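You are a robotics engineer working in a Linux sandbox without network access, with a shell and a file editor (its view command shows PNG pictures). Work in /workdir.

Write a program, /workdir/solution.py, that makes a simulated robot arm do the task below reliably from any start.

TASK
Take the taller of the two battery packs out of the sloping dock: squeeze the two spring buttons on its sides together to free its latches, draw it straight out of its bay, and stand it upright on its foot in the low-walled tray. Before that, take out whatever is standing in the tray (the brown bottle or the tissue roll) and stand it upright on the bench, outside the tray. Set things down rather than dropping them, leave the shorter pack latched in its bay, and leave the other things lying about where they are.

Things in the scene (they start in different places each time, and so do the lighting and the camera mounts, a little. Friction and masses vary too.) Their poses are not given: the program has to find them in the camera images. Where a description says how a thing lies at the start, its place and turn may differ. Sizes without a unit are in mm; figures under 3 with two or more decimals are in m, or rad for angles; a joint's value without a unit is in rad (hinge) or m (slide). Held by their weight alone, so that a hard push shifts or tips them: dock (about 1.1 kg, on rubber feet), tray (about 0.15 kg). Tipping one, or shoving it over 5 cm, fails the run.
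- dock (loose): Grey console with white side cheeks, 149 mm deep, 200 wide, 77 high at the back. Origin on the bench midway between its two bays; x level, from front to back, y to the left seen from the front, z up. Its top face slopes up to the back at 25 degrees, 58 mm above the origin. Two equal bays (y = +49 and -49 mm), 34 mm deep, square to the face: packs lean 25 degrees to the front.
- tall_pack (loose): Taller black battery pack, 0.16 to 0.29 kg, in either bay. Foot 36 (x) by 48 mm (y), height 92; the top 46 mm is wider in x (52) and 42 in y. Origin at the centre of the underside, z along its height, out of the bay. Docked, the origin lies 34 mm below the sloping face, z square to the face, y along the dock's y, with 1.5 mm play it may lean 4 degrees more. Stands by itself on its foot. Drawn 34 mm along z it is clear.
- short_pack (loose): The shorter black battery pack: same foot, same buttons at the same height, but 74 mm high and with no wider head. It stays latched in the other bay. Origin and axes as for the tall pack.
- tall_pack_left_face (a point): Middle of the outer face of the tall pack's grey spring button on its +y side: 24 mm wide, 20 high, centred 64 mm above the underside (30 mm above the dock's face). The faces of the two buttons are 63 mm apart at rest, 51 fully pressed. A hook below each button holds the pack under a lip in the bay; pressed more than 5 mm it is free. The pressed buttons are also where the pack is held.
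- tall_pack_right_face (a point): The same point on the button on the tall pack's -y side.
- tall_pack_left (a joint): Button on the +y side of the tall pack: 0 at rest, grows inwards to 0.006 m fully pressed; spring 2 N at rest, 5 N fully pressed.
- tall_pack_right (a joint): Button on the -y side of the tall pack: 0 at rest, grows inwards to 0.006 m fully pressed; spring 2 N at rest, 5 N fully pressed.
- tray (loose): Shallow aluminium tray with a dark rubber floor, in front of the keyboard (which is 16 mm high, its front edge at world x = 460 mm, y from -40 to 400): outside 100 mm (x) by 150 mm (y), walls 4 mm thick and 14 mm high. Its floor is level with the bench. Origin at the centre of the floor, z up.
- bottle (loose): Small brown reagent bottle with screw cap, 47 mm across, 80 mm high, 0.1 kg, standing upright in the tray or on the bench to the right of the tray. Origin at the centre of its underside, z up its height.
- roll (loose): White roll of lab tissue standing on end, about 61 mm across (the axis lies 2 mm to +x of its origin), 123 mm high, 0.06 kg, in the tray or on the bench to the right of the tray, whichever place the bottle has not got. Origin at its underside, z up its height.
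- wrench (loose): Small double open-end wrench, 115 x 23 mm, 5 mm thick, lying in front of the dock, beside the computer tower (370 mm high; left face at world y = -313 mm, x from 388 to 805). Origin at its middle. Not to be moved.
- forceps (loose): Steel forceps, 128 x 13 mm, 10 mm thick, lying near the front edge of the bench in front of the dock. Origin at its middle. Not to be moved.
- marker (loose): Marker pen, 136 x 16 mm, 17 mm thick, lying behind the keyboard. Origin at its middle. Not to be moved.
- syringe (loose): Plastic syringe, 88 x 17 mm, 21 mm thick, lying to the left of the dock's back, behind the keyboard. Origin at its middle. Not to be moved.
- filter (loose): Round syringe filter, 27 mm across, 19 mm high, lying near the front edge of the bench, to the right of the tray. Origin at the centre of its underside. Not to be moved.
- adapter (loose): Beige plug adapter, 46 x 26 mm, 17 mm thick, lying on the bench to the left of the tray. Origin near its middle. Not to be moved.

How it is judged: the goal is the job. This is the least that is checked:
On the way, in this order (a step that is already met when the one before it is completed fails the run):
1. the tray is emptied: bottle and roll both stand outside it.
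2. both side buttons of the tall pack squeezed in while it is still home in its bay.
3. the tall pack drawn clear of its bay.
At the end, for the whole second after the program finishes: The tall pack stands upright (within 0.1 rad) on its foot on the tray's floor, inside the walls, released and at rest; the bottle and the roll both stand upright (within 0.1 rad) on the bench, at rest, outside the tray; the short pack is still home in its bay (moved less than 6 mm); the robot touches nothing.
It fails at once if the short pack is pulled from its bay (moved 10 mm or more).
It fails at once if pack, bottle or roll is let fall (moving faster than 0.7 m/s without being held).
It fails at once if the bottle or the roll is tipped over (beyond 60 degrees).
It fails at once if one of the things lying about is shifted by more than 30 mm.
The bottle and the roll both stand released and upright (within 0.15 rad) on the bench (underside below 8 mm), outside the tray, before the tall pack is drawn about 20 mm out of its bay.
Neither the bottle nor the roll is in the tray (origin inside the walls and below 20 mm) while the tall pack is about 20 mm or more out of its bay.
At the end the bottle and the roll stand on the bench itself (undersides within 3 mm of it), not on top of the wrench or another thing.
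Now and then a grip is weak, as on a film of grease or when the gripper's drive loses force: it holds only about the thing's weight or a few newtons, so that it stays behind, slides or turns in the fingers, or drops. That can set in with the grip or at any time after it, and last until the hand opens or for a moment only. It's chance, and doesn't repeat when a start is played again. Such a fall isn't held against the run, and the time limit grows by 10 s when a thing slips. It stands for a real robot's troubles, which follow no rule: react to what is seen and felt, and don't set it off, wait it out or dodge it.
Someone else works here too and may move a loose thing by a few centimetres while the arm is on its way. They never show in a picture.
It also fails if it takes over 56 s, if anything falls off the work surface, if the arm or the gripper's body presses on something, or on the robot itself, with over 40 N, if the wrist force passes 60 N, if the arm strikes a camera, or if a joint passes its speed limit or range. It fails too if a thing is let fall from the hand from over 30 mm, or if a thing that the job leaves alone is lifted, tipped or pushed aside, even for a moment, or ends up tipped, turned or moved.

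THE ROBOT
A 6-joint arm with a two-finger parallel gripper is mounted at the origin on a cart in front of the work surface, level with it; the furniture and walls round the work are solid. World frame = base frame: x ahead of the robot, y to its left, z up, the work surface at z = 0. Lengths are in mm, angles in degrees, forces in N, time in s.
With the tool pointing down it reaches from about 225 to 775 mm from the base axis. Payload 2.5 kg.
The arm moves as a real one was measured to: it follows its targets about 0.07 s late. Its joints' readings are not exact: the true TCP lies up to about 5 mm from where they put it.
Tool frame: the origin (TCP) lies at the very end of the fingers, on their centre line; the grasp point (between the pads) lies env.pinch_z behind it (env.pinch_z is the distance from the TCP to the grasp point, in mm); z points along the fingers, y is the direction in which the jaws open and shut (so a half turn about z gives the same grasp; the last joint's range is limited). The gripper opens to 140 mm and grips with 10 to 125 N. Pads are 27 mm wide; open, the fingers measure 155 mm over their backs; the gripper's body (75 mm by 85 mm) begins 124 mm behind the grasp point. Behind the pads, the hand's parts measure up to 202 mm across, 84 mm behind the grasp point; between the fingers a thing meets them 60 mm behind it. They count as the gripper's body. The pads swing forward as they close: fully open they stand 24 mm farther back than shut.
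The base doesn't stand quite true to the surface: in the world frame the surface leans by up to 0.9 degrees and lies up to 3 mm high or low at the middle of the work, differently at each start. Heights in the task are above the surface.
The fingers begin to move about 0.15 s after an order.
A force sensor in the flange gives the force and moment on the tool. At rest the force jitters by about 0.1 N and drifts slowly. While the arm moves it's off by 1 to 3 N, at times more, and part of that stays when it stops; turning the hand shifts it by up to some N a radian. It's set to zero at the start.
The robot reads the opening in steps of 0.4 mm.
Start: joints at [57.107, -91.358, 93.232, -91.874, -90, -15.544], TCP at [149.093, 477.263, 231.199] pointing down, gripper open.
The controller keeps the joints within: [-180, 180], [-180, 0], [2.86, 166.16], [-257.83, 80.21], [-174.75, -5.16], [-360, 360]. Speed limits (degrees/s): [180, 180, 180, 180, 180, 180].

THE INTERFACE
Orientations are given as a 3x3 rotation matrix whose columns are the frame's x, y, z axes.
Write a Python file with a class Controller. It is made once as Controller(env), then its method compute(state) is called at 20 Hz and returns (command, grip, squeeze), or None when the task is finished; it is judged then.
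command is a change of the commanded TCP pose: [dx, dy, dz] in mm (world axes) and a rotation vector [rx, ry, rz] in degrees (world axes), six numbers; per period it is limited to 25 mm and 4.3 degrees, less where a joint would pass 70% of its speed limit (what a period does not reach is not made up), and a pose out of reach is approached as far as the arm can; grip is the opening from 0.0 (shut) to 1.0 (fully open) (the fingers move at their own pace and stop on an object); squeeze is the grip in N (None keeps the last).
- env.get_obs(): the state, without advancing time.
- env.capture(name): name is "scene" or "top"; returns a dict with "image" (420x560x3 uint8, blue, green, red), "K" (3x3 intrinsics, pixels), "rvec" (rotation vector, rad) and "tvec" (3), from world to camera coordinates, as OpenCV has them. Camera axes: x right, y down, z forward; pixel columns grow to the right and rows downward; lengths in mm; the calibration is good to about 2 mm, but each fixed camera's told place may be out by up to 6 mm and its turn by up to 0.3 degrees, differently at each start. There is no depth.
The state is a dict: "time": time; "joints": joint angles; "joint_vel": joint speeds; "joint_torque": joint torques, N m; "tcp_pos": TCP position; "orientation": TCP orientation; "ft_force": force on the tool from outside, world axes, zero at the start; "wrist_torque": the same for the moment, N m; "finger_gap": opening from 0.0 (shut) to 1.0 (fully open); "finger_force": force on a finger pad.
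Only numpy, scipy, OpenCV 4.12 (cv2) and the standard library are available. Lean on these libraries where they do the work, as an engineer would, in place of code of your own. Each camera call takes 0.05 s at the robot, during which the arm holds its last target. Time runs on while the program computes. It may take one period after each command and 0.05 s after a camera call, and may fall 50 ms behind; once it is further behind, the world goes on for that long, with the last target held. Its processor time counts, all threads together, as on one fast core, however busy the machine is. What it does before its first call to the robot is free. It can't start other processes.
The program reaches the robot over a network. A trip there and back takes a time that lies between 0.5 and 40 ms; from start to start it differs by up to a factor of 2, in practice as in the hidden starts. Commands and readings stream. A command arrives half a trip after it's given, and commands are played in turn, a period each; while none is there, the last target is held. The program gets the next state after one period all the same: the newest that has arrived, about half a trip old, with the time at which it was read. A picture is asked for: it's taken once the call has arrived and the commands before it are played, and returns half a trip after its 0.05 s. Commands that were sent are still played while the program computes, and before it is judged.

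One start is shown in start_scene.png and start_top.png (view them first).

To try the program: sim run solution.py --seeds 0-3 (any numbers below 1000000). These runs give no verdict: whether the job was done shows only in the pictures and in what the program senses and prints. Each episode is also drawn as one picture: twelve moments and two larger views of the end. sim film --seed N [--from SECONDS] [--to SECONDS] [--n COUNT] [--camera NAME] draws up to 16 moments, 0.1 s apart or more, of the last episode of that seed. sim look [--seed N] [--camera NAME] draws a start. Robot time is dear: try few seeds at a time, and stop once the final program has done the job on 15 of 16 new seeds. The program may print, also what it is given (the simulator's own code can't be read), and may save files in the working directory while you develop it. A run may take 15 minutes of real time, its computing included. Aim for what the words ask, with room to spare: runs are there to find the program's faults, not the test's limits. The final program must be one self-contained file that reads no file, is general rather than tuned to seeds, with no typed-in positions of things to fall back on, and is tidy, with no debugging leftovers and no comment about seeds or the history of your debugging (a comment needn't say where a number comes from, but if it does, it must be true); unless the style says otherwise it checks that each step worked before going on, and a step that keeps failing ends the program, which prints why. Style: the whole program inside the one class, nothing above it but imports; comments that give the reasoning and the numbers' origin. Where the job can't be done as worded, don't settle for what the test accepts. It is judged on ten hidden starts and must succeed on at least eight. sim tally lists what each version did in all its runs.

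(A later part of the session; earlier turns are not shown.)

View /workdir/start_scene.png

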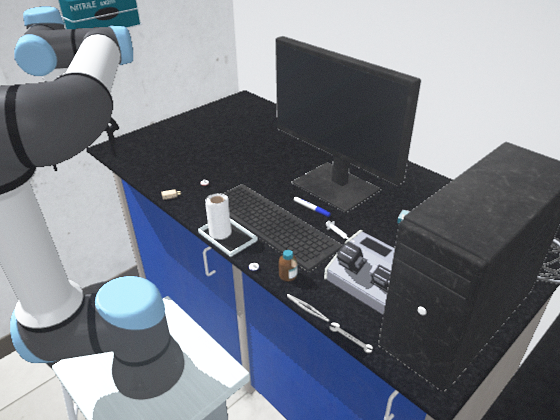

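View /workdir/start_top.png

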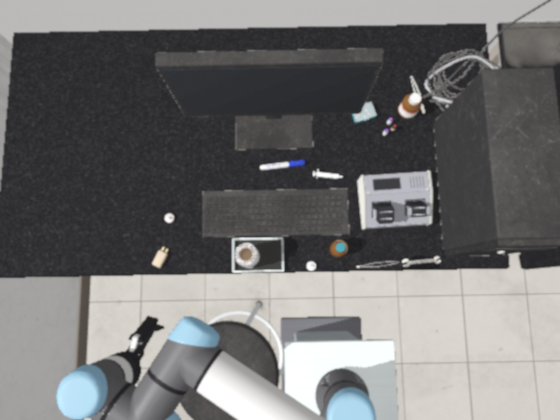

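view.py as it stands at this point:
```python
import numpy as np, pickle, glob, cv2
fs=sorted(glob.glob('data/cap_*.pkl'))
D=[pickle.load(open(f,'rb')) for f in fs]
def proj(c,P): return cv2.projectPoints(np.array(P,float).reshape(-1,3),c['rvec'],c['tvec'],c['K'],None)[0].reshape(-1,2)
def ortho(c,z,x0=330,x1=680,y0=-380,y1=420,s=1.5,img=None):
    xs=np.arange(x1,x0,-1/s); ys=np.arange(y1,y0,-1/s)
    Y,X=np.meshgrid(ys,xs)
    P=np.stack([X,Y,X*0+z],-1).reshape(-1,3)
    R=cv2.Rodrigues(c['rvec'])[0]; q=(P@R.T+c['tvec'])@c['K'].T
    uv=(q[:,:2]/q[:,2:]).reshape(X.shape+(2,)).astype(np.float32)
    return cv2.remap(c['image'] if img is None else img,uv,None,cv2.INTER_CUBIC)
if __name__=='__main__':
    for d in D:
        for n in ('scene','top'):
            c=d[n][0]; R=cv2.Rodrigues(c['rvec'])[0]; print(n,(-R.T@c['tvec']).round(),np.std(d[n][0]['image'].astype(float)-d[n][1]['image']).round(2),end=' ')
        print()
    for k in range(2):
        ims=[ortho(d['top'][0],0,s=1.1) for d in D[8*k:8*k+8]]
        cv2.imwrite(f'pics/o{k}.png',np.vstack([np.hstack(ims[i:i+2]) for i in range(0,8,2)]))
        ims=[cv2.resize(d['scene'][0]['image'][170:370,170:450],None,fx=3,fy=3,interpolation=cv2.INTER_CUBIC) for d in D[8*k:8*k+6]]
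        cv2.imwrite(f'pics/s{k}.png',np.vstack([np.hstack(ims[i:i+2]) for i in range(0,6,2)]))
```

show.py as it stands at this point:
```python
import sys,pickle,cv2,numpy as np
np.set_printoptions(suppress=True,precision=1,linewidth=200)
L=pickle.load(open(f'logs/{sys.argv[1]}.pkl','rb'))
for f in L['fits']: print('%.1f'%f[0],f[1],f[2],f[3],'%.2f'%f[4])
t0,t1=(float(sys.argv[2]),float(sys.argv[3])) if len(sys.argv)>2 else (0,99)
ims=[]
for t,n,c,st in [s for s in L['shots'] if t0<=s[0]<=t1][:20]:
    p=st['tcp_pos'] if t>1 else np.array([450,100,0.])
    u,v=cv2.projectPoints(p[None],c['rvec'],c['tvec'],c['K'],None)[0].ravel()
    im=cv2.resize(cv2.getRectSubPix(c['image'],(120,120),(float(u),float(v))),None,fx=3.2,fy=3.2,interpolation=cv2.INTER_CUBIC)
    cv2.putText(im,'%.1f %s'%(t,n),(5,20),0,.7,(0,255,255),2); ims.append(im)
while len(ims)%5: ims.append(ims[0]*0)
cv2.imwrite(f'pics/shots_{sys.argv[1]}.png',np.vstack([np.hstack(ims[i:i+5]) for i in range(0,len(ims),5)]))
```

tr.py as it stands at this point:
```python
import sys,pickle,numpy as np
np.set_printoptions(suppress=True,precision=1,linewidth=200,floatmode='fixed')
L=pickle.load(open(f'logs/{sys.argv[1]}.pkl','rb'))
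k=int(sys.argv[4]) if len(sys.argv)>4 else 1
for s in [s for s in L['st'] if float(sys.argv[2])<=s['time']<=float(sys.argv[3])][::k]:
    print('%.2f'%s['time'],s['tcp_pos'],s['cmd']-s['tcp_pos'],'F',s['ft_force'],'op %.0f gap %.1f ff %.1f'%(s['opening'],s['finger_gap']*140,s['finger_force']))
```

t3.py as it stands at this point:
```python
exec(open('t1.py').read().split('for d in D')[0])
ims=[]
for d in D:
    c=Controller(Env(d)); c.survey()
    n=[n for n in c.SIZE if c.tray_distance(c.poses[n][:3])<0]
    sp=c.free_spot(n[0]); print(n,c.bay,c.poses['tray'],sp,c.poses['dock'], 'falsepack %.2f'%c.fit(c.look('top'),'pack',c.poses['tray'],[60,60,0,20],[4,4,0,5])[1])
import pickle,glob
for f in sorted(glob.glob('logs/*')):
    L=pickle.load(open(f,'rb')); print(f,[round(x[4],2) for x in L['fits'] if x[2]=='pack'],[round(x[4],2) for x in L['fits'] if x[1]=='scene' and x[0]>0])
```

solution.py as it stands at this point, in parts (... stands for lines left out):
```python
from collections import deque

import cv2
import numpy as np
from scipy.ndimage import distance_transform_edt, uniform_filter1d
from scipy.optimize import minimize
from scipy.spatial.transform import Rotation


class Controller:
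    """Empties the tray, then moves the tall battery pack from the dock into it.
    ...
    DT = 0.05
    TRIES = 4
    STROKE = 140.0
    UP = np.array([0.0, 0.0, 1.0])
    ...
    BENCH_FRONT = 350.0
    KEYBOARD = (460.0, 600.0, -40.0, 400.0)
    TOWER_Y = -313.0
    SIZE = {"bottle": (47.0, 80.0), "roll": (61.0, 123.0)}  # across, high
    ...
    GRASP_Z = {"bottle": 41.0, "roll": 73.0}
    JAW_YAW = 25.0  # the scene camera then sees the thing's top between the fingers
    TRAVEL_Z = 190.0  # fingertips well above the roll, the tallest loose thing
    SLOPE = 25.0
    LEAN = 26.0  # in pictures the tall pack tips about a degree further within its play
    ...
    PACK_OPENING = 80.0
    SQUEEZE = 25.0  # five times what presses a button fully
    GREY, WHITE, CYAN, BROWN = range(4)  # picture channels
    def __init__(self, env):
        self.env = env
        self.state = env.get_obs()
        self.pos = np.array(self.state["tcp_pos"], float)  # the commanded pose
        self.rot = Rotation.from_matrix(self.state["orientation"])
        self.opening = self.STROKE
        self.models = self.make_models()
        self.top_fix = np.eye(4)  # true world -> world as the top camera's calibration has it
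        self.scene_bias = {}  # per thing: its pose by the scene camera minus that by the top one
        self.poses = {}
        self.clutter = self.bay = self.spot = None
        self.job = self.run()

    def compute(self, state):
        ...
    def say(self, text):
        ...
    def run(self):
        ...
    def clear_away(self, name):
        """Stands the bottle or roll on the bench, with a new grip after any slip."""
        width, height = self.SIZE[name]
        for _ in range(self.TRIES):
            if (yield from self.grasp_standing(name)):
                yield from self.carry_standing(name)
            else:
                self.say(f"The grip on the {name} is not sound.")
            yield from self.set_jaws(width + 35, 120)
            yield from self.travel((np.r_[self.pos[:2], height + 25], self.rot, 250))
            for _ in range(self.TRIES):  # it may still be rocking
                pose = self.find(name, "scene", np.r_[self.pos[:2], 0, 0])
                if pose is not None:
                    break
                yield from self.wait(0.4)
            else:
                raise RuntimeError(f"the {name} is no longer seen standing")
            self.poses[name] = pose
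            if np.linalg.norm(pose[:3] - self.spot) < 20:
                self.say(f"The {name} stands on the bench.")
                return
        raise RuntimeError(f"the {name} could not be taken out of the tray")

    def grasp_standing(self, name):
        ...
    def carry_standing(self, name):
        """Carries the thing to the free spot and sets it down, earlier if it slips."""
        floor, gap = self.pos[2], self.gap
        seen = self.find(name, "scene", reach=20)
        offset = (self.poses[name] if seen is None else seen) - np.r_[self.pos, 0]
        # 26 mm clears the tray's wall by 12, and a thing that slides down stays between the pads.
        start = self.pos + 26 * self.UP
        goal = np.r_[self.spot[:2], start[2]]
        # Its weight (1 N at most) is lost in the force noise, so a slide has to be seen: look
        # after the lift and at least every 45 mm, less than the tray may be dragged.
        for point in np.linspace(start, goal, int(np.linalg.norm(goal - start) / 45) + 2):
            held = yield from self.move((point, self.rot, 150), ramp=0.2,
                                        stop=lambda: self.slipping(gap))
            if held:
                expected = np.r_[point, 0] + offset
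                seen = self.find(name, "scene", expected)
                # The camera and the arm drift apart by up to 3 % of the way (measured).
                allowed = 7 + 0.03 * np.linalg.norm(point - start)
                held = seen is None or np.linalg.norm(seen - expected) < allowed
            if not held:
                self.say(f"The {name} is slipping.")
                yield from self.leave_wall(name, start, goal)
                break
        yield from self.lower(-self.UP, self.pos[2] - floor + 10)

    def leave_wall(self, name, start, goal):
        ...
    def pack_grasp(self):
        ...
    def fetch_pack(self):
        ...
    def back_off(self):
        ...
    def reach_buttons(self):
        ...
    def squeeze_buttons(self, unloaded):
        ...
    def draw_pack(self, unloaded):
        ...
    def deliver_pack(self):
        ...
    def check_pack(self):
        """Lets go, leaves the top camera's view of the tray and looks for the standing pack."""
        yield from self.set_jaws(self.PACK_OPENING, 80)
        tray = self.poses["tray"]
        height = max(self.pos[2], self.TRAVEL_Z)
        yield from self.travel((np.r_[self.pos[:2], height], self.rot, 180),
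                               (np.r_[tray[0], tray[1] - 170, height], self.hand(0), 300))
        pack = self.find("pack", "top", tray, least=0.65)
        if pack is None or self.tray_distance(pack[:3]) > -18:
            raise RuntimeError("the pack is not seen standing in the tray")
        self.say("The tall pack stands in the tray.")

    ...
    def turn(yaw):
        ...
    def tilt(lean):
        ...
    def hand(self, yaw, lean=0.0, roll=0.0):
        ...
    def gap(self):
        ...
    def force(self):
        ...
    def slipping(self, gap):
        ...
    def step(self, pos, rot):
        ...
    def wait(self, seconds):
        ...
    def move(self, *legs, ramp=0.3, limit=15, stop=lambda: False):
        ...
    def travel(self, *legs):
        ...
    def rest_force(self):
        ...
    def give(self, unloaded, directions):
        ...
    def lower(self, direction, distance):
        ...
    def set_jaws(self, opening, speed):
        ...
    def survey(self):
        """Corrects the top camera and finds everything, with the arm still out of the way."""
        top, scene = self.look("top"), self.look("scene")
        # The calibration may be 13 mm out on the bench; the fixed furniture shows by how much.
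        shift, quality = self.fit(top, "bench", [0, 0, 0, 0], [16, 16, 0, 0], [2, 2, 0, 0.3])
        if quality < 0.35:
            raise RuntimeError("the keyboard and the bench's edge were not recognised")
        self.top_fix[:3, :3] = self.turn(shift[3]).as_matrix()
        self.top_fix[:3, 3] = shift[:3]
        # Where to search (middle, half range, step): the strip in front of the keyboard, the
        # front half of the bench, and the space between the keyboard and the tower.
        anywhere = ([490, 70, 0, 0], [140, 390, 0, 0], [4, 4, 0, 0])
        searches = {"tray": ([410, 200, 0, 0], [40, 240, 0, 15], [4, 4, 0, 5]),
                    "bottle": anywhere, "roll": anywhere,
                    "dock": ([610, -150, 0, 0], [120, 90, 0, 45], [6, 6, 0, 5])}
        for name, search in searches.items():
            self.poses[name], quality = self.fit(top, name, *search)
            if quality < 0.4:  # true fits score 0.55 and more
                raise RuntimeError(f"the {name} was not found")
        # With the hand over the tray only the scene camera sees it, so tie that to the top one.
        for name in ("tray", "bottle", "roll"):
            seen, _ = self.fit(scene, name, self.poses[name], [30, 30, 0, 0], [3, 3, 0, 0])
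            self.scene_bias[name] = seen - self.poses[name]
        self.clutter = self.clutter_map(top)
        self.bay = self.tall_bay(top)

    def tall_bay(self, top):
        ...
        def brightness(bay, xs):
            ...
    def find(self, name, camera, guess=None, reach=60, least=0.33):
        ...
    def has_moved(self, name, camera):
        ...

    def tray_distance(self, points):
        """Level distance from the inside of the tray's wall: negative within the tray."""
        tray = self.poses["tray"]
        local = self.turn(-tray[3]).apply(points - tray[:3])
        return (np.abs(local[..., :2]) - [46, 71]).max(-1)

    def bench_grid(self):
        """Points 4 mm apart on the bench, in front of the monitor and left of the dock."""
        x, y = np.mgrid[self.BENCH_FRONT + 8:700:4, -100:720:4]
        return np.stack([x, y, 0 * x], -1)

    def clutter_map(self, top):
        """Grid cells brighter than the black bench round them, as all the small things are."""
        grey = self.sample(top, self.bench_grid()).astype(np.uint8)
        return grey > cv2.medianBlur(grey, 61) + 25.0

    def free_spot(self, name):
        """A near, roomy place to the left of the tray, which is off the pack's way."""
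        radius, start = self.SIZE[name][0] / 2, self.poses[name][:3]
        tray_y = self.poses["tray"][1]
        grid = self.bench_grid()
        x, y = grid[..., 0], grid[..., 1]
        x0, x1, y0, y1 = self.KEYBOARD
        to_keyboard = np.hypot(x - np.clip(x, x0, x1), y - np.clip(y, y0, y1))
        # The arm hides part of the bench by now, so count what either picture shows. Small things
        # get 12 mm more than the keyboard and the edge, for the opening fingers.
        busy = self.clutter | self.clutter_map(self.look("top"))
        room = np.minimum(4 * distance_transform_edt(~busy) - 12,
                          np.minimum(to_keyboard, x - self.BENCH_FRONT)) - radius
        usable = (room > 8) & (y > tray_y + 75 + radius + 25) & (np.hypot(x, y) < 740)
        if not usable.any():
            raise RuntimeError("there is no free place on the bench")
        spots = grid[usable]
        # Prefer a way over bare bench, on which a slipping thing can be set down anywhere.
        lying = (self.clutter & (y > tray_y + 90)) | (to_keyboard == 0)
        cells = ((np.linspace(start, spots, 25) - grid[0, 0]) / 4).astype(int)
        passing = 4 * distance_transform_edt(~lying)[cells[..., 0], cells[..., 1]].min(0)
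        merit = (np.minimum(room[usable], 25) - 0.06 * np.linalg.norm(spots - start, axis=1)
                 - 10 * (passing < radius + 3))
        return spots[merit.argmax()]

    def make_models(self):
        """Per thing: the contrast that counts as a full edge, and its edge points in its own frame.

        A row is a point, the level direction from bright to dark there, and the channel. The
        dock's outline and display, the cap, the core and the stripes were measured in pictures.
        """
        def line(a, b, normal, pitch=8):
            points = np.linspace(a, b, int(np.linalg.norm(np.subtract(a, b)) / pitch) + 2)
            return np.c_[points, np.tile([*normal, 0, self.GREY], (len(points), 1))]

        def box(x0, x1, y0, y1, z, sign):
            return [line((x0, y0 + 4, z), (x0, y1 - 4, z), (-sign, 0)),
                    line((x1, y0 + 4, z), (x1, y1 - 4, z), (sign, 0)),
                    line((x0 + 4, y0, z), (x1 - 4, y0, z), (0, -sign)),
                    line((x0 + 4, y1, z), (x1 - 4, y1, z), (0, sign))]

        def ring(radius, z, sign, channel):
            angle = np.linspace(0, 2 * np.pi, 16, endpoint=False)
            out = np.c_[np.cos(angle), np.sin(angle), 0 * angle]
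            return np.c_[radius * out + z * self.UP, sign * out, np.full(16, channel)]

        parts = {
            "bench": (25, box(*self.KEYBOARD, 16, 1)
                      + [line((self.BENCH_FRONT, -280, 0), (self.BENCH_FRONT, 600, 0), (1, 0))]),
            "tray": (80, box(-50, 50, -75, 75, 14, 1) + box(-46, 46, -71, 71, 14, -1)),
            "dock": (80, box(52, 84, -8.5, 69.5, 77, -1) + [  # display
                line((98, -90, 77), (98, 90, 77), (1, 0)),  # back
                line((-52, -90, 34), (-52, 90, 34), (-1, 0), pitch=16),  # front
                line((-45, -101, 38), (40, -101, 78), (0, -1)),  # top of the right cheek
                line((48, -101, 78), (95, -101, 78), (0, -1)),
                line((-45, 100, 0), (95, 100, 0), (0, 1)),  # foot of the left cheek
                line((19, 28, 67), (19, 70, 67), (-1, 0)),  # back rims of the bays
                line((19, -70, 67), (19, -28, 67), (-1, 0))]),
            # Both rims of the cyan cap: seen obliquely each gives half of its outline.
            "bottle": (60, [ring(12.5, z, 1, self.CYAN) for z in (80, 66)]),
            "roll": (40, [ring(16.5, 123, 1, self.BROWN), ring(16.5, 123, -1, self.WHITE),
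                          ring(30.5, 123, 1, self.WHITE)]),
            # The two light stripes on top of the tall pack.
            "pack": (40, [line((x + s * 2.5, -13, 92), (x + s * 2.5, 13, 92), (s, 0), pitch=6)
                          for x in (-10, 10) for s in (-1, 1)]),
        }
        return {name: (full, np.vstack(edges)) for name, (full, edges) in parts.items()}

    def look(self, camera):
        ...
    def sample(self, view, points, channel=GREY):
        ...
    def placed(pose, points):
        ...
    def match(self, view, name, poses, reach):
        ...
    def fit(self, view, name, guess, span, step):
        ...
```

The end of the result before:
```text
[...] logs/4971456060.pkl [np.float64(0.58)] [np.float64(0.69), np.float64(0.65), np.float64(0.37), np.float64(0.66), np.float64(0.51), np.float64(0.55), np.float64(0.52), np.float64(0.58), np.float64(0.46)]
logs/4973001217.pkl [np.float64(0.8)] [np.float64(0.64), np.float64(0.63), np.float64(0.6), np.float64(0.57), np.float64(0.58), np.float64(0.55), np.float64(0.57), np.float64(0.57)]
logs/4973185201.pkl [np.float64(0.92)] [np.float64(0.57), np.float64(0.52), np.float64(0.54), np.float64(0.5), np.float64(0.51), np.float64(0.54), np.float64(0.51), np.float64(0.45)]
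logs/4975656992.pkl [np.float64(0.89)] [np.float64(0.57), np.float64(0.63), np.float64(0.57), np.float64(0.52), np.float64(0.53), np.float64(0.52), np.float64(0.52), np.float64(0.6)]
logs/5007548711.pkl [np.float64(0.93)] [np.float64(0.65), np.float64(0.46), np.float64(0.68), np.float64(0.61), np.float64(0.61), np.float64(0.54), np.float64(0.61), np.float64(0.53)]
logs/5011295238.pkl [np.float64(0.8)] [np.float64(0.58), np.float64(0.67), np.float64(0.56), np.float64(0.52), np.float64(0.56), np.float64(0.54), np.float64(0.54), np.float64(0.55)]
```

```bash
cd /workdir; cat > t4.py <<'E'
import pickle,glob,numpy as np,cv2
from view import ortho
ims=[]
for f in sorted(glob.glob('logs/*'))[2:]:
    L=pickle.load(open(f,'rb')); p=[x for x in L['fits'] if x[2]=='pack'][-1][3]; p=(L['fix']@np.r_[p[:3],1])
    ims.append(np.clip(1.3*ortho(L['end'][0],85,p[0]-70,p[0]+70,p[1]-80,p[1]+80,s=4)[:559,:639],0,255).astype(np.uint8))
cv2.imwrite('pics/k.png',np.vstack([np.hstack(ims[i:i+3]) for i in (0,3)]))
E
python3 t4.py
```

View /workdir/pics/k.png

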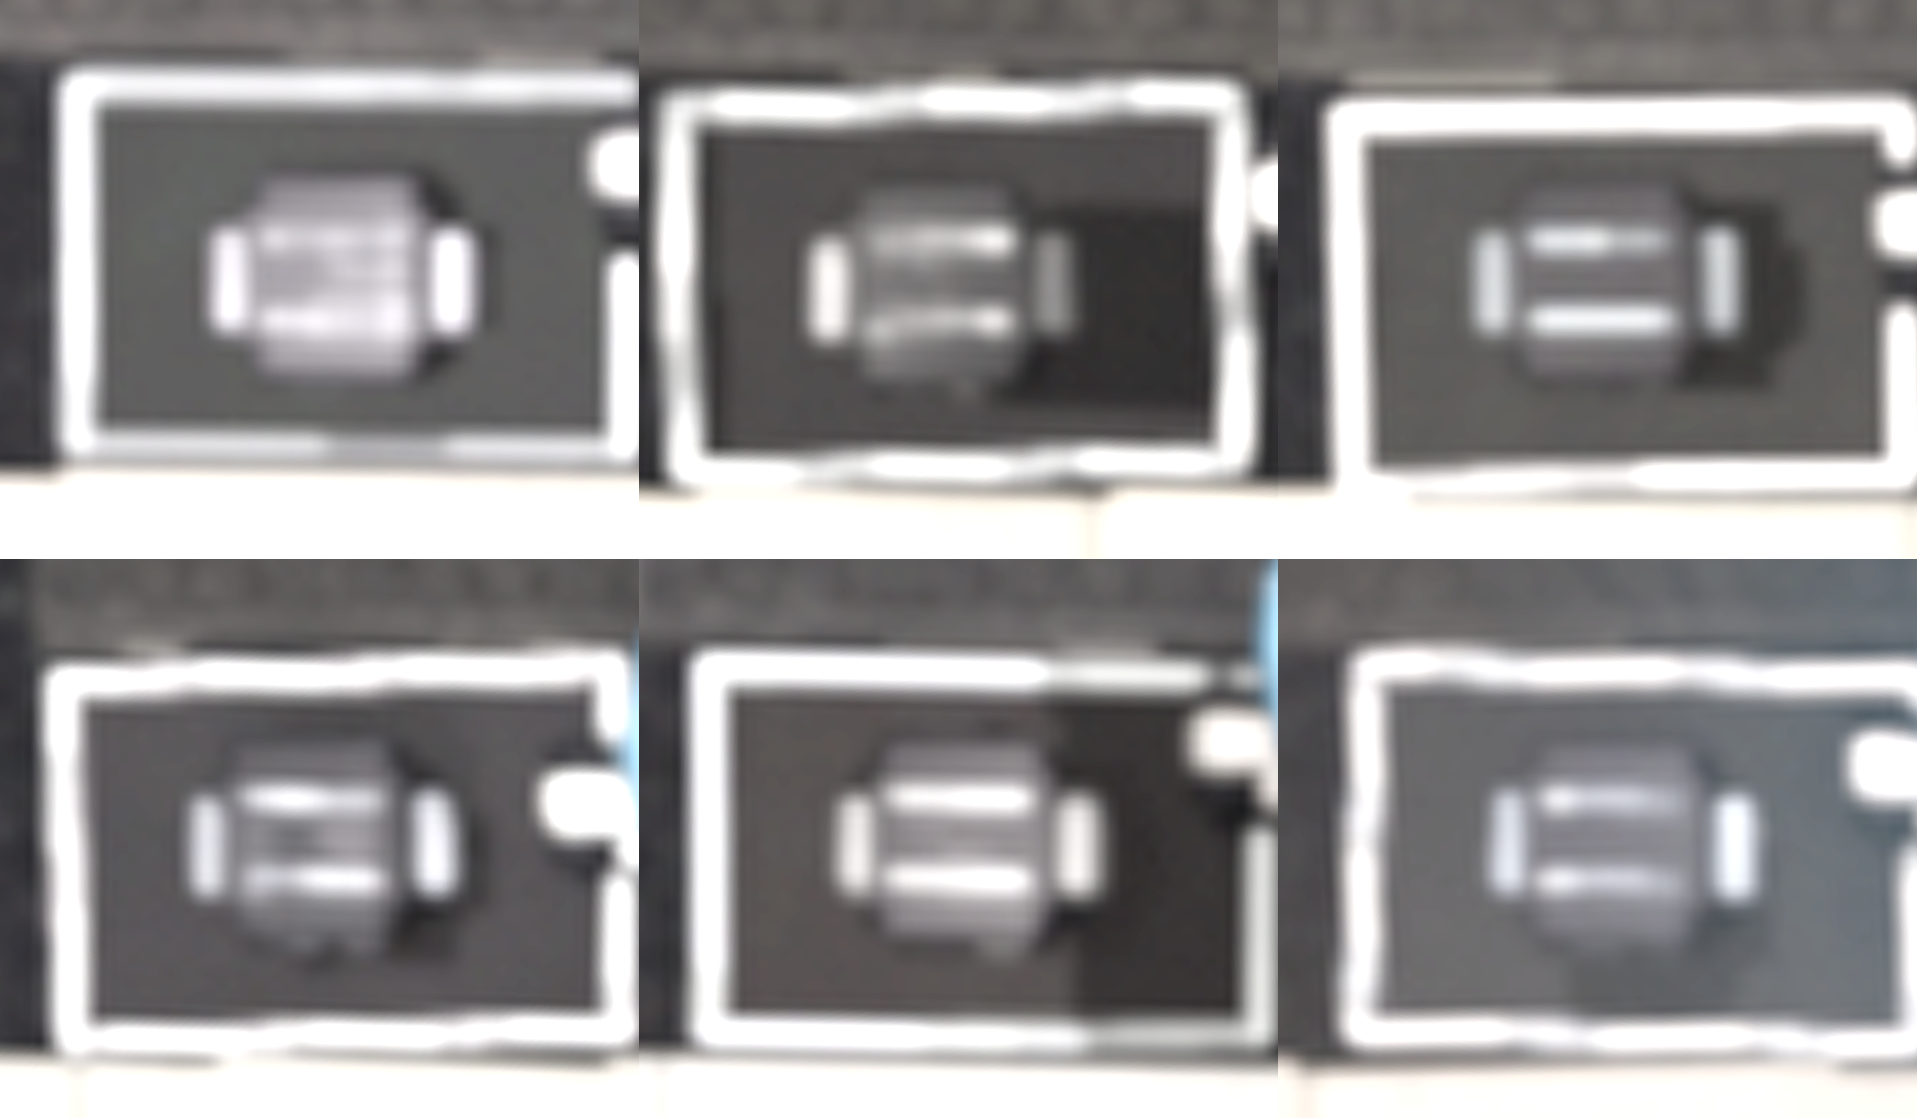

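```bash
cd /workdir; python3 - <<'E'
s=open('solution.py').read()
def rep(a,b):
    global s
    assert s.count(a)==1,(a,s.count(a)); s=s.replace(a,b)
rep('''            # The two light stripes on top of the tall pack.
            "pack": (40, [line((x + s * 2.5, -13, 92), (x + s * 2.5, 13, 92), (s, 0), pitch=6)
                          for x in (-10, 10) for s in (-1, 1)]),
''','''            # The standing pack from above: its grey buttons and two light stripes on its top.
            "pack": (30, box(-12, 12, 24, 32, 74, 1) + box(-12, 12, -32, -24, 74, 1)
                     + [line((x + s * 2.5, -13, 92), (x + s * 2.5, 13, 92), (s, 0))
                        for x in (-10, 10) for s in (-1, 1)]),
''')
rep("least=0.65","least=0.55")
a=s.index('    def bench_grid'); b=s.index('    def make_models')
s=s[:a]+'''    def bench_grid(self):
        """Points 4 mm apart on the bench, in front of the monitor and left of the dock."""
        x, y = np.mgrid[self.BENCH_FRONT + 8:700:4, -40:720:4]
        return np.stack([x, y, 0 * x], -1)

    def free_spot(self, name):
        """A near, roomy place on the bench; its z is the height at which to carry it there."""
        radius, start = self.SIZE[name][0] / 2, self.poses[name][:3]
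        other = self.poses["roll" if name == "bottle" else "bottle"]
        grid = self.bench_grid()
        x, y = grid[..., 0], grid[..., 1]
        x0, x1, y0, y1 = self.KEYBOARD
        to_keyboard = np.hypot(x - np.clip(x, x0, x1), y - np.clip(y, y0, y1))
        to_tray = self.tray_distance(grid.reshape(-1, 3)).reshape(x.shape)
        # All the small things are brighter than the black bench round them. The arm hides part of
        # the bench by now: add to the first picture what this one shows, bar the arm's big patch.
        bare = cv2.medianBlur(self.bench_picture.astype(np.uint8), 61) + 25.0
        patches, _ = label(self.sample(self.look("top"), grid) > bare)
        small = np.bincount(patches.ravel())[patches] < 200  # cells: 3200 square mm
        lying = ((self.bench_picture > bare) | small) & (to_tray > 25)
        to_lying = 4 * distance_transform_edt(~lying)
        # Small things get 12 mm more room than the keyboard and the edge, for the opening fingers.
        room = np.minimum.reduce([to_lying - 12, to_keyboard, x - self.BENCH_FRONT]) - radius
        # The hand (80 mm to each side) must fit beside the other one, even if that is moved.
        usable = ((room > 8) & (to_tray > radius + 30) & (y > other[1] + 150)
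                  & (np.hypot(x, y) < 740))
        if not usable.any():
            raise RuntimeError("there is no free place on the bench")
        spots = grid[usable]
        # Prefer a way over bare bench, on which a slipping thing can be set down anywhere.
        cells = ((np.linspace(start, spots, 25) - grid[0, 0]) / 4).astype(int)
        passing = np.minimum(to_lying, to_keyboard)[cells[..., 0], cells[..., 1]].min(0)
        crosses = passing < radius + 3
        best = np.argmax(np.minimum(room[usable], 25) - 10 * crosses
                         - 0.06 * np.linalg.norm(spots - start, axis=1))
        # 26 mm clears the tray's wall by 12, and a thing that slides down stays between the pads.
        # The small things are up to 21 mm thick and need more.
        return np.r_[spots[best, :2], 35 if crosses[best] else 26]

'''+s[b:]
rep("import distance_transform_edt, uniform","import distance_transform_edt, label, uniform")
rep("self.clutter = self.bay","self.bench_picture = self.bay")
rep("self.clutter = self.clutter_map(top)","self.bench_picture = self.sample(top, self.bench_grid())")
rep('''        # 26 mm clears the tray's wall by 12, and a thing that slides down stays between the pads.
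        start = self.pos + 26 * self.UP
''','''        start = self.pos + self.spot[2] * self.UP
''')
rep("np.linalg.norm(pose[:3] - self.spot) < 20","np.linalg.norm(pose[:2] - self.spot[:2]) < 20")
open('solution.py','w').write(s)
E
cat > t3.py <<'E'
exec(open('t1.py').read().split('for d in D')[0])
for d in D:
    c=Controller(Env(d)); c.survey()
    n=[n for n in c.SIZE if c.tray_distance(c.poses[n][:3])<0]
    sp=c.free_spot(n[0]); print(n,c.bay,c.poses['tray'],sp,c.poses['dock'], 'falsepack %.2f'%c.fit(c.look('top'),'pack',c.poses['tray'],[60,60,0,20],[4,4,0,5])[1])
import pickle,glob
for f in sorted(glob.glob('logs/*'))[2:]:
    L=pickle.load(open(f,'rb')); S=L['shots']; d=dict(obs=D[0]['obs'],top=[S[0][2]],scene=[S[1][2]])
    c=Controller(Env(d)); c.survey(); T=[s[2] for s in S if s[1]=='top']
    d['top']=[T[1]];n=[n for n in c.SIZE if c.tray_distance(c.poses[n][:3])<0]; o=[c.poses['tray'],c.free_spot(n[0])]
    for k in (-4,-1):
        d['top']=[T[k]]; p,q=c.fit(c.look('top'),'pack',c.poses['tray'],[60,60,0,20],[4,4,0,5]); o+=[p,round(q,2)]
    print(*o)
E
python3 t3.py
```

```text
['roll'] -49 [406.8 215.1   0.   -0.9] [402. 348.  26.] [ 600.6 -177.1    0.    -0.1] falsepack 0.53
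['bottle'] -49 [404.4 233.2   0.    1.7] [398. 360.  26.] [ 615.2 -187.     0.     5.5] falsepack 0.50
['bottle'] -49 [402.8 280.1   0.    0.8] [402. 152.  26.] [ 635.4 -184.8    0.    -0.6] falsepack 0.49
['roll'] -49 [403.4 279.2   0.   -0.2] [406. 440.  26.] [ 573.9 -175.8    0.    -7.7] falsepack 0.56
['bottle'] 49 [406.1 293.8   0.   -1.6] [402. 420.  26.] [ 624.3 -174.4    0.     6.5] falsepack 0.50
['roll'] 49 [406.3 303.5   0.   -0.2] [406. 436.  26.] [ 630.9 -175.2    0.     8.3] falsepack 0.56
['bottle'] -49 [404.2 244.8   0.    1.9] [406. 372.  26.] [ 644.2 -128.     0.   -29.6] falsepack 0.50
['bottle'] -49 [406.1 318.2   0.    1.7] [410. 192.  26.] [ 581.3 -169.5    0.   -12.5] falsepack 0.51
['bottle'] -49 [405.7 295.2   0.   -1.3] [410. 168.  26.] [ 629.5 -175.3    0.   -15. ] falsepack 0.49
['bottle'] 49 [403.3 192.7   0.    0.2] [398. 320.  26.] [ 621.3 -188.2    0.    -3.4] falsepack 0.50
['bottle'] 49 [406.1 316.3   0.   -0.8] [410. 188.  26.] [ 611.7 -173.6    0.     2.8] falsepack 0.51
['bottle'] 49 [404.7 294.1   0.   -1.2] [406. 420.  26.] [ 625.6 -170.5    0.    12.5] falsepack 0.50
['bottle'] -49 [404.4 232.1   0.   -0.3] [402. 360.  26.] [ 571.4 -167.2    0.    -1.7] falsepack 0.52
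['roll'] 49 [404.3 228.9   0.   -0.6] [406. 432.  26.] [ 622.2 -173.3    0.    -3.3] falsepack 0.48
['bottle'] -49 [405.1 292.7   0.   -0.5] [414. 420.  26.] [ 583.9 -161.7    0.    -3.4] falsepack 0.49
['bottle'] 49 [406.2 171.9   0.   -0.4] [402. 300.  26.] [ 627.  -155.5    0.     2.3] falsepack 0.49
[403.5 279.1   0.   -0.2] [406. 440.  26.] [433.9 232.6   0.   -4.9] 0.5 [395.7 276.4   0.    0.3] 0.84
[404.4 233.2   0.    1.7] [398. 360.  26.] [436.4 185.5   0.   -0.9] 0.49 [400.6 231.4   0.    2.3] 0.89
[402.8 280.    0.    0.8] [402. 152.  26.] [435.  232.5   0.   -7.3] 0.51 [403.9 279.1   0.    0.3] 0.97
[406.1 318.2   0.    1.7] [410. 192.  26.] [369.8 269.5   0.    5.4] 0.52 [407.7 316.7   0.   -0.3] 0.97
[406.2 303.5   0.   -0.3] [406. 436.  26.] [438.1 338.3   0.    1.2] 0.5 [405.8 301.2   0.   -0.8] 0.98
[406.3 293.8   0.   -1.6] [402. 420.  26.] [437.2 245.3   0.   -3.6] 0.49 [406.8 292.7   0.   -1.2] 0.92
```

```bash
cd /workdir; sed -i 's/least=0.55)/least=0.68)  # an empty tray scores up to 0.56/' solution.py; cp wrap.txt wrap0.txt; cat > inj.txt <<'E'
    def carry_standing(s,name):
        s._inj = 'carry' if not hasattr(s,'_c') else None; s._c=1; s._p0=s.pos.copy(); s._n=0
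        yield from super().carry_standing(name); s._inj=None
    def draw_pack(s,u):
        s._inj = 'draw' if not hasattr(s,'_d') else None; s._d=1; s._p0=s.pos.copy(); s._n=0
        r=yield from super().draw_pack(u); s._inj=None; return r
_B2=Controller
class Controller(_B2):
    def compute(s,state):
        r=super().compute(state); i=getattr(s,'_inj',None)
        if r and i:
            d=np.linalg.norm((s.pos-s._p0)[:2])
            if (i=='carry' and d>MM) or (i=='draw' and d>6):
                s._n+=1
                if s._n==1: s._g=s.gap; s.say('INJECT')
                if s._n<=(3 if i=='carry' else 6): r=(r[0],(s._g+(1.5 if i=='carry' else 6))/140,r[2])
        return r
E
(cat solution.py wrap.txt; sed 's/MM/35/' inj.txt) > inj.py; sim run inj.py --seeds 0,3,5 | grep -v drawn
```

```text
seed 0: ran (44.7 s, 0.8 s of it while the program computed)
  peaks (forces smoothed over 0.04 s; joint_speed as a share of its limit): {'wrist_N': 19.81, 'joint_speed': 0.31}
  printed:
    [  6.2 s] INJECT
    [  6.4 s] The bottle is slipping.
    [  6.4 s] DBG weak True ff 0.0 gap 47.4
    [  6.5 s] DBG weak False ff 24.3 gap 46.2
    [  8.5 s] DBG lowered: 23.3 left
    [ 17.6 s] DBG lowered: 9.3 left
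    [ 19.2 s] The bottle stands on the bench.
    [ 25.4 s] INJECT
    [ 25.6 s] The pack does not come with the fingers.
    [ 25.6 s] DBG weak True ff 4.4 gap 53.5
    [ 25.9 s] DBG weak False ff 28.6 gap 49.3
    [ 27.9 s] DBG lowered: 0.4 left
    [ 34.7 s] The tall pack is out of its bay.
    [ 40.4 s] DBG lowered: 16.2 left
    [ 43.2 s] The tall pack stands in the tray.
    logs/5365252641.pkl
seed 3: ran (46.28 s, 0.59 s of it while the program computed)
  peaks (forces smoothed over 0.04 s; joint_speed as a share of its limit): {'wrist_N': 15.33, 'joint_speed': 0.37}; upsets: ['roll was moved 25 mm at 1.2 s']
  printed:
    [  2.3 s] The roll has moved by 24 mm.
    [  6.6 s] INJECT
    [  6.8 s] The roll is slipping.
    [  6.8 s] DBG weak True ff 0.0 gap 61.5
    [  6.9 s] DBG weak False ff 25.0 gap 60.4
    [  9.4 s] DBG lowered: 22.6 left
    [ 11.6 s] The tray has moved by 10 mm.
    [ 18.4 s] DBG lowered: 10.5 left
    [ 20.0 s] The roll stands on the bench.
    [ 22.6 s] The tray has moved by 8 mm.
    [ 26.4 s] INJECT
    [ 26.6 s] The pack does not come with the fingers.
    [ 26.6 s] DBG weak True ff 4.3 gap 53.5
    [ 27.0 s] DBG weak False ff 29.0 gap 49.3
    [ 28.9 s] DBG lowered: 0.4 left
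    [ 35.8 s] The tall pack is out of its bay.
    [ 42.0 s] DBG lowered: 9.6 left
    [ 44.8 s] The tall pack stands in the tray.
    logs/5364360023.pkl
seed 5: ran (44.23 s, 0.49 s of it while the program computed)
  peaks (forces smoothed over 0.04 s; joint_speed as a share of its limit): {'wrist_N': 14.1, 'joint_speed': 0.34}
  printed:
    [  5.8 s] INJECT
    [  6.0 s] The roll is slipping.
    [  6.0 s] DBG weak True ff 3.6 gap 61.5
    [  6.1 s] DBG weak False ff 23.8 gap 60.4
    [  7.2 s] DBG lowered: 36.0 left
    [ 17.0 s] DBG lowered: 11.7 left
    [ 18.6 s] The roll stands on the bench.
    [ 25.0 s] INJECT
    [ 25.2 s] The pack does not come with the fingers.
    [ 25.2 s] DBG weak True ff 4.8 gap 52.0
    [ 25.5 s] DBG weak False ff 29.1 gap 49.3
    [ 27.5 s] DBG lowered: 0.4 left
    [ 34.4 s] The tall pack is out of its bay.
    [ 39.9 s] DBG lowered: 16.7 left
    [ 42.7 s] The tall pack stands in the tray.
    logs/5368942974.pkl
3 run
```

```bash
cd /workdir; python3 show.py 5364360023 2 20 | grep -v 'top dock'; python3 tr.py 5364360023 6.4 9.6 3; ls -t pics | head -5
```

View /workdir/pics/shots_5364360023.png

```text
0.0 top bench [-0.5 -0.7  0.  -0.4] 0.78
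0.0 top tray [403.5 279.1   0.   -0.2] 0.57
0.0 top bottle [418.8  -5.6   0.    0. ] 0.85
0.0 top roll [402.4 291.5   0.    0. ] 0.77
0.0 scene tray [398.5 273.2   0.   -0.2] 0.64
0.0 scene bottle [412.9  -9.4   0.    0. ] 0.63
0.0 scene roll [396.7 284.2   0.    0. ] 0.79
2.3 scene roll [383.9 304.2   0.    0. ] 0.69
2.9 scene roll [383.4 303.5   0.    0. ] 0.66
2.9 scene tray [397.9 273.3   0.   -0.6] 0.37
4.5 scene roll [383.8 303.6   0.    0. ] 0.65
5.5 scene roll [384.4 300.3   0.    0. ] 0.53
6.2 scene roll [383.7 300.   26.    0. ] 0.54
10.9 scene roll [396.4 376.8   0.    0. ] 0.59
11.6 scene roll [396.4 376.8   0.    0. ] 0.59
11.6 scene tray [397.5 263.    0.    0.3] 0.36
13.0 scene roll [396.4 376.8   0.    0. ] 0.59
14.1 scene roll [397.8 373.3   0.    0. ] 0.53
14.8 scene roll [397.4 372.6  26.    0. ] 0.51
15.4 scene roll [399.4 399.8  26.    0. ] 0.52
16.1 scene roll [400.5 427.1  26.    0. ] 0.51
20.0 scene roll [403.9 428.    0.    0. ] 0.62
22.6 top tray [403.6 276.4   0.   -0.3] 0.65
31.3 top tray [403.6 276.4   0.   -0.3] 0.65
38.5 scene tray [398.6 270.5   0.   -1.4] 0.46
44.8 top pack [395.4 273.4   0.    0.1] 0.82
6.44 [389.9 314.0  80.1] [ 1.6 12.4  0.1] F [ 0.6 -2.8 -1.4] op 49 gap 60.4 ff 25.2
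6.59 [391.9 328.5  80.2] [ 2.2 17.9 -0.0] F [ 1.0 -2.2  0.3] op 49 gap 60.4 ff 25.2
6.74 [394.2 347.4  80.2] [0.9 6.9 0.0] F [ 1.1 -0.9 -1.0] op 49 gap 60.4 ff 25.2
6.89 [395.1 354.2  80.2] [0.2 1.1 0.0] F [ 0.5 -2.2 -0.9] op 49 gap 61.9 ff 0.0
7.04 [395.4 355.7  80.3] [ 0.4  3.9 -0.1] F [ 0.2 -3.6  1.1] op 49 gap 60.4 ff 25.0
7.19 [395.9 360.2  80.3] [ 0.7  6.5 -0.1] F [ 0.3 -3.0  0.4] op 49 gap 60.4 ff 25.0
7.34 [396.8 367.4  80.3] [ 0.8  6.8 -0.1] F [ 0.3 -3.0  0.5] op 49 gap 60.4 ff 25.0
7.49 [397.7 374.8  80.2] [0.8 6.8 0.0] F [ 0.9 -2.7 -0.6] op 49 gap 60.4 ff 25.1
7.64 [398.6 382.2  80.2] [ 0.7  5.4 -0.0] F [ 0.3 -2.5 -0.6] op 49 gap 60.4 ff 25.1
7.79 [399.3 387.9  80.2] [0.3 2.5 0.0] F [ 0.2 -2.4 -1.1] op 49 gap 60.4 ff 25.1
7.94 [399.7 390.4  80.1] [0.1 0.2 0.1] F [ 0.4 -2.2 -0.9] op 49 gap 60.4 ff 25.2
8.09 [399.7 390.6  80.1] [0.0 0.0 0.1] F [ 0.7 -2.3 -1.0] op 49 gap 60.4 ff 25.2
8.24 [399.7 390.6  80.1] [0.0 0.0 0.1] F [ 0.6 -2.3 -1.3] op 49 gap 60.4 ff 25.2
8.39 [399.7 390.7  79.9] [-0.0 -0.0 -1.8] F [ 0.5 -2.7 -0.5] op 49 gap 60.4 ff 25.2
8.54 [399.7 390.6  77.9] [ 0.0  0.0 -1.9] F [ 0.6 -2.2 -1.1] op 49 gap 60.4 ff 25.2
8.69 [399.7 390.6  75.7] [ 0.0  0.0 -1.8] F [ 0.7 -1.5 -0.8] op 49 gap 60.4 ff 25.2
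8.84 [399.7 390.6  73.7] [ 0.0  0.0 -1.9] F [ 0.2 -1.5 -1.0] op 49 gap 60.4 ff 25.2
8.99 [399.7 390.6  71.5] [ 0.0  0.0 -1.8] F [ 1.1 -1.6 -0.7] op 49 gap 60.4 ff 25.2
9.14 [399.7 390.6  69.4] [ 0.0  0.0 -1.8] F [ 0.7 -2.0 -0.8] op 49 gap 60.4 ff 25.2
9.29 [399.7 390.6  67.3] [ 0.0  0.0 -1.8] F [ 0.1 -2.0 -0.4] op 49 gap 60.4 ff 25.2
9.44 [400.1 390.9  66.9] [-0.3 -0.2 -0.1] F [-0.3 -1.6  2.4] op 61 gap 60.4 ff 25.1
9.59 [399.8 390.7  66.9] [-0.1 -0.1 -0.1] F [ 0.4 -1.8  0.9] op 79 gap 60.4 ff 25.1
shots_5364360023.png
film_27_5.png
film_27_3.png
film_27_0.png
k.png
```

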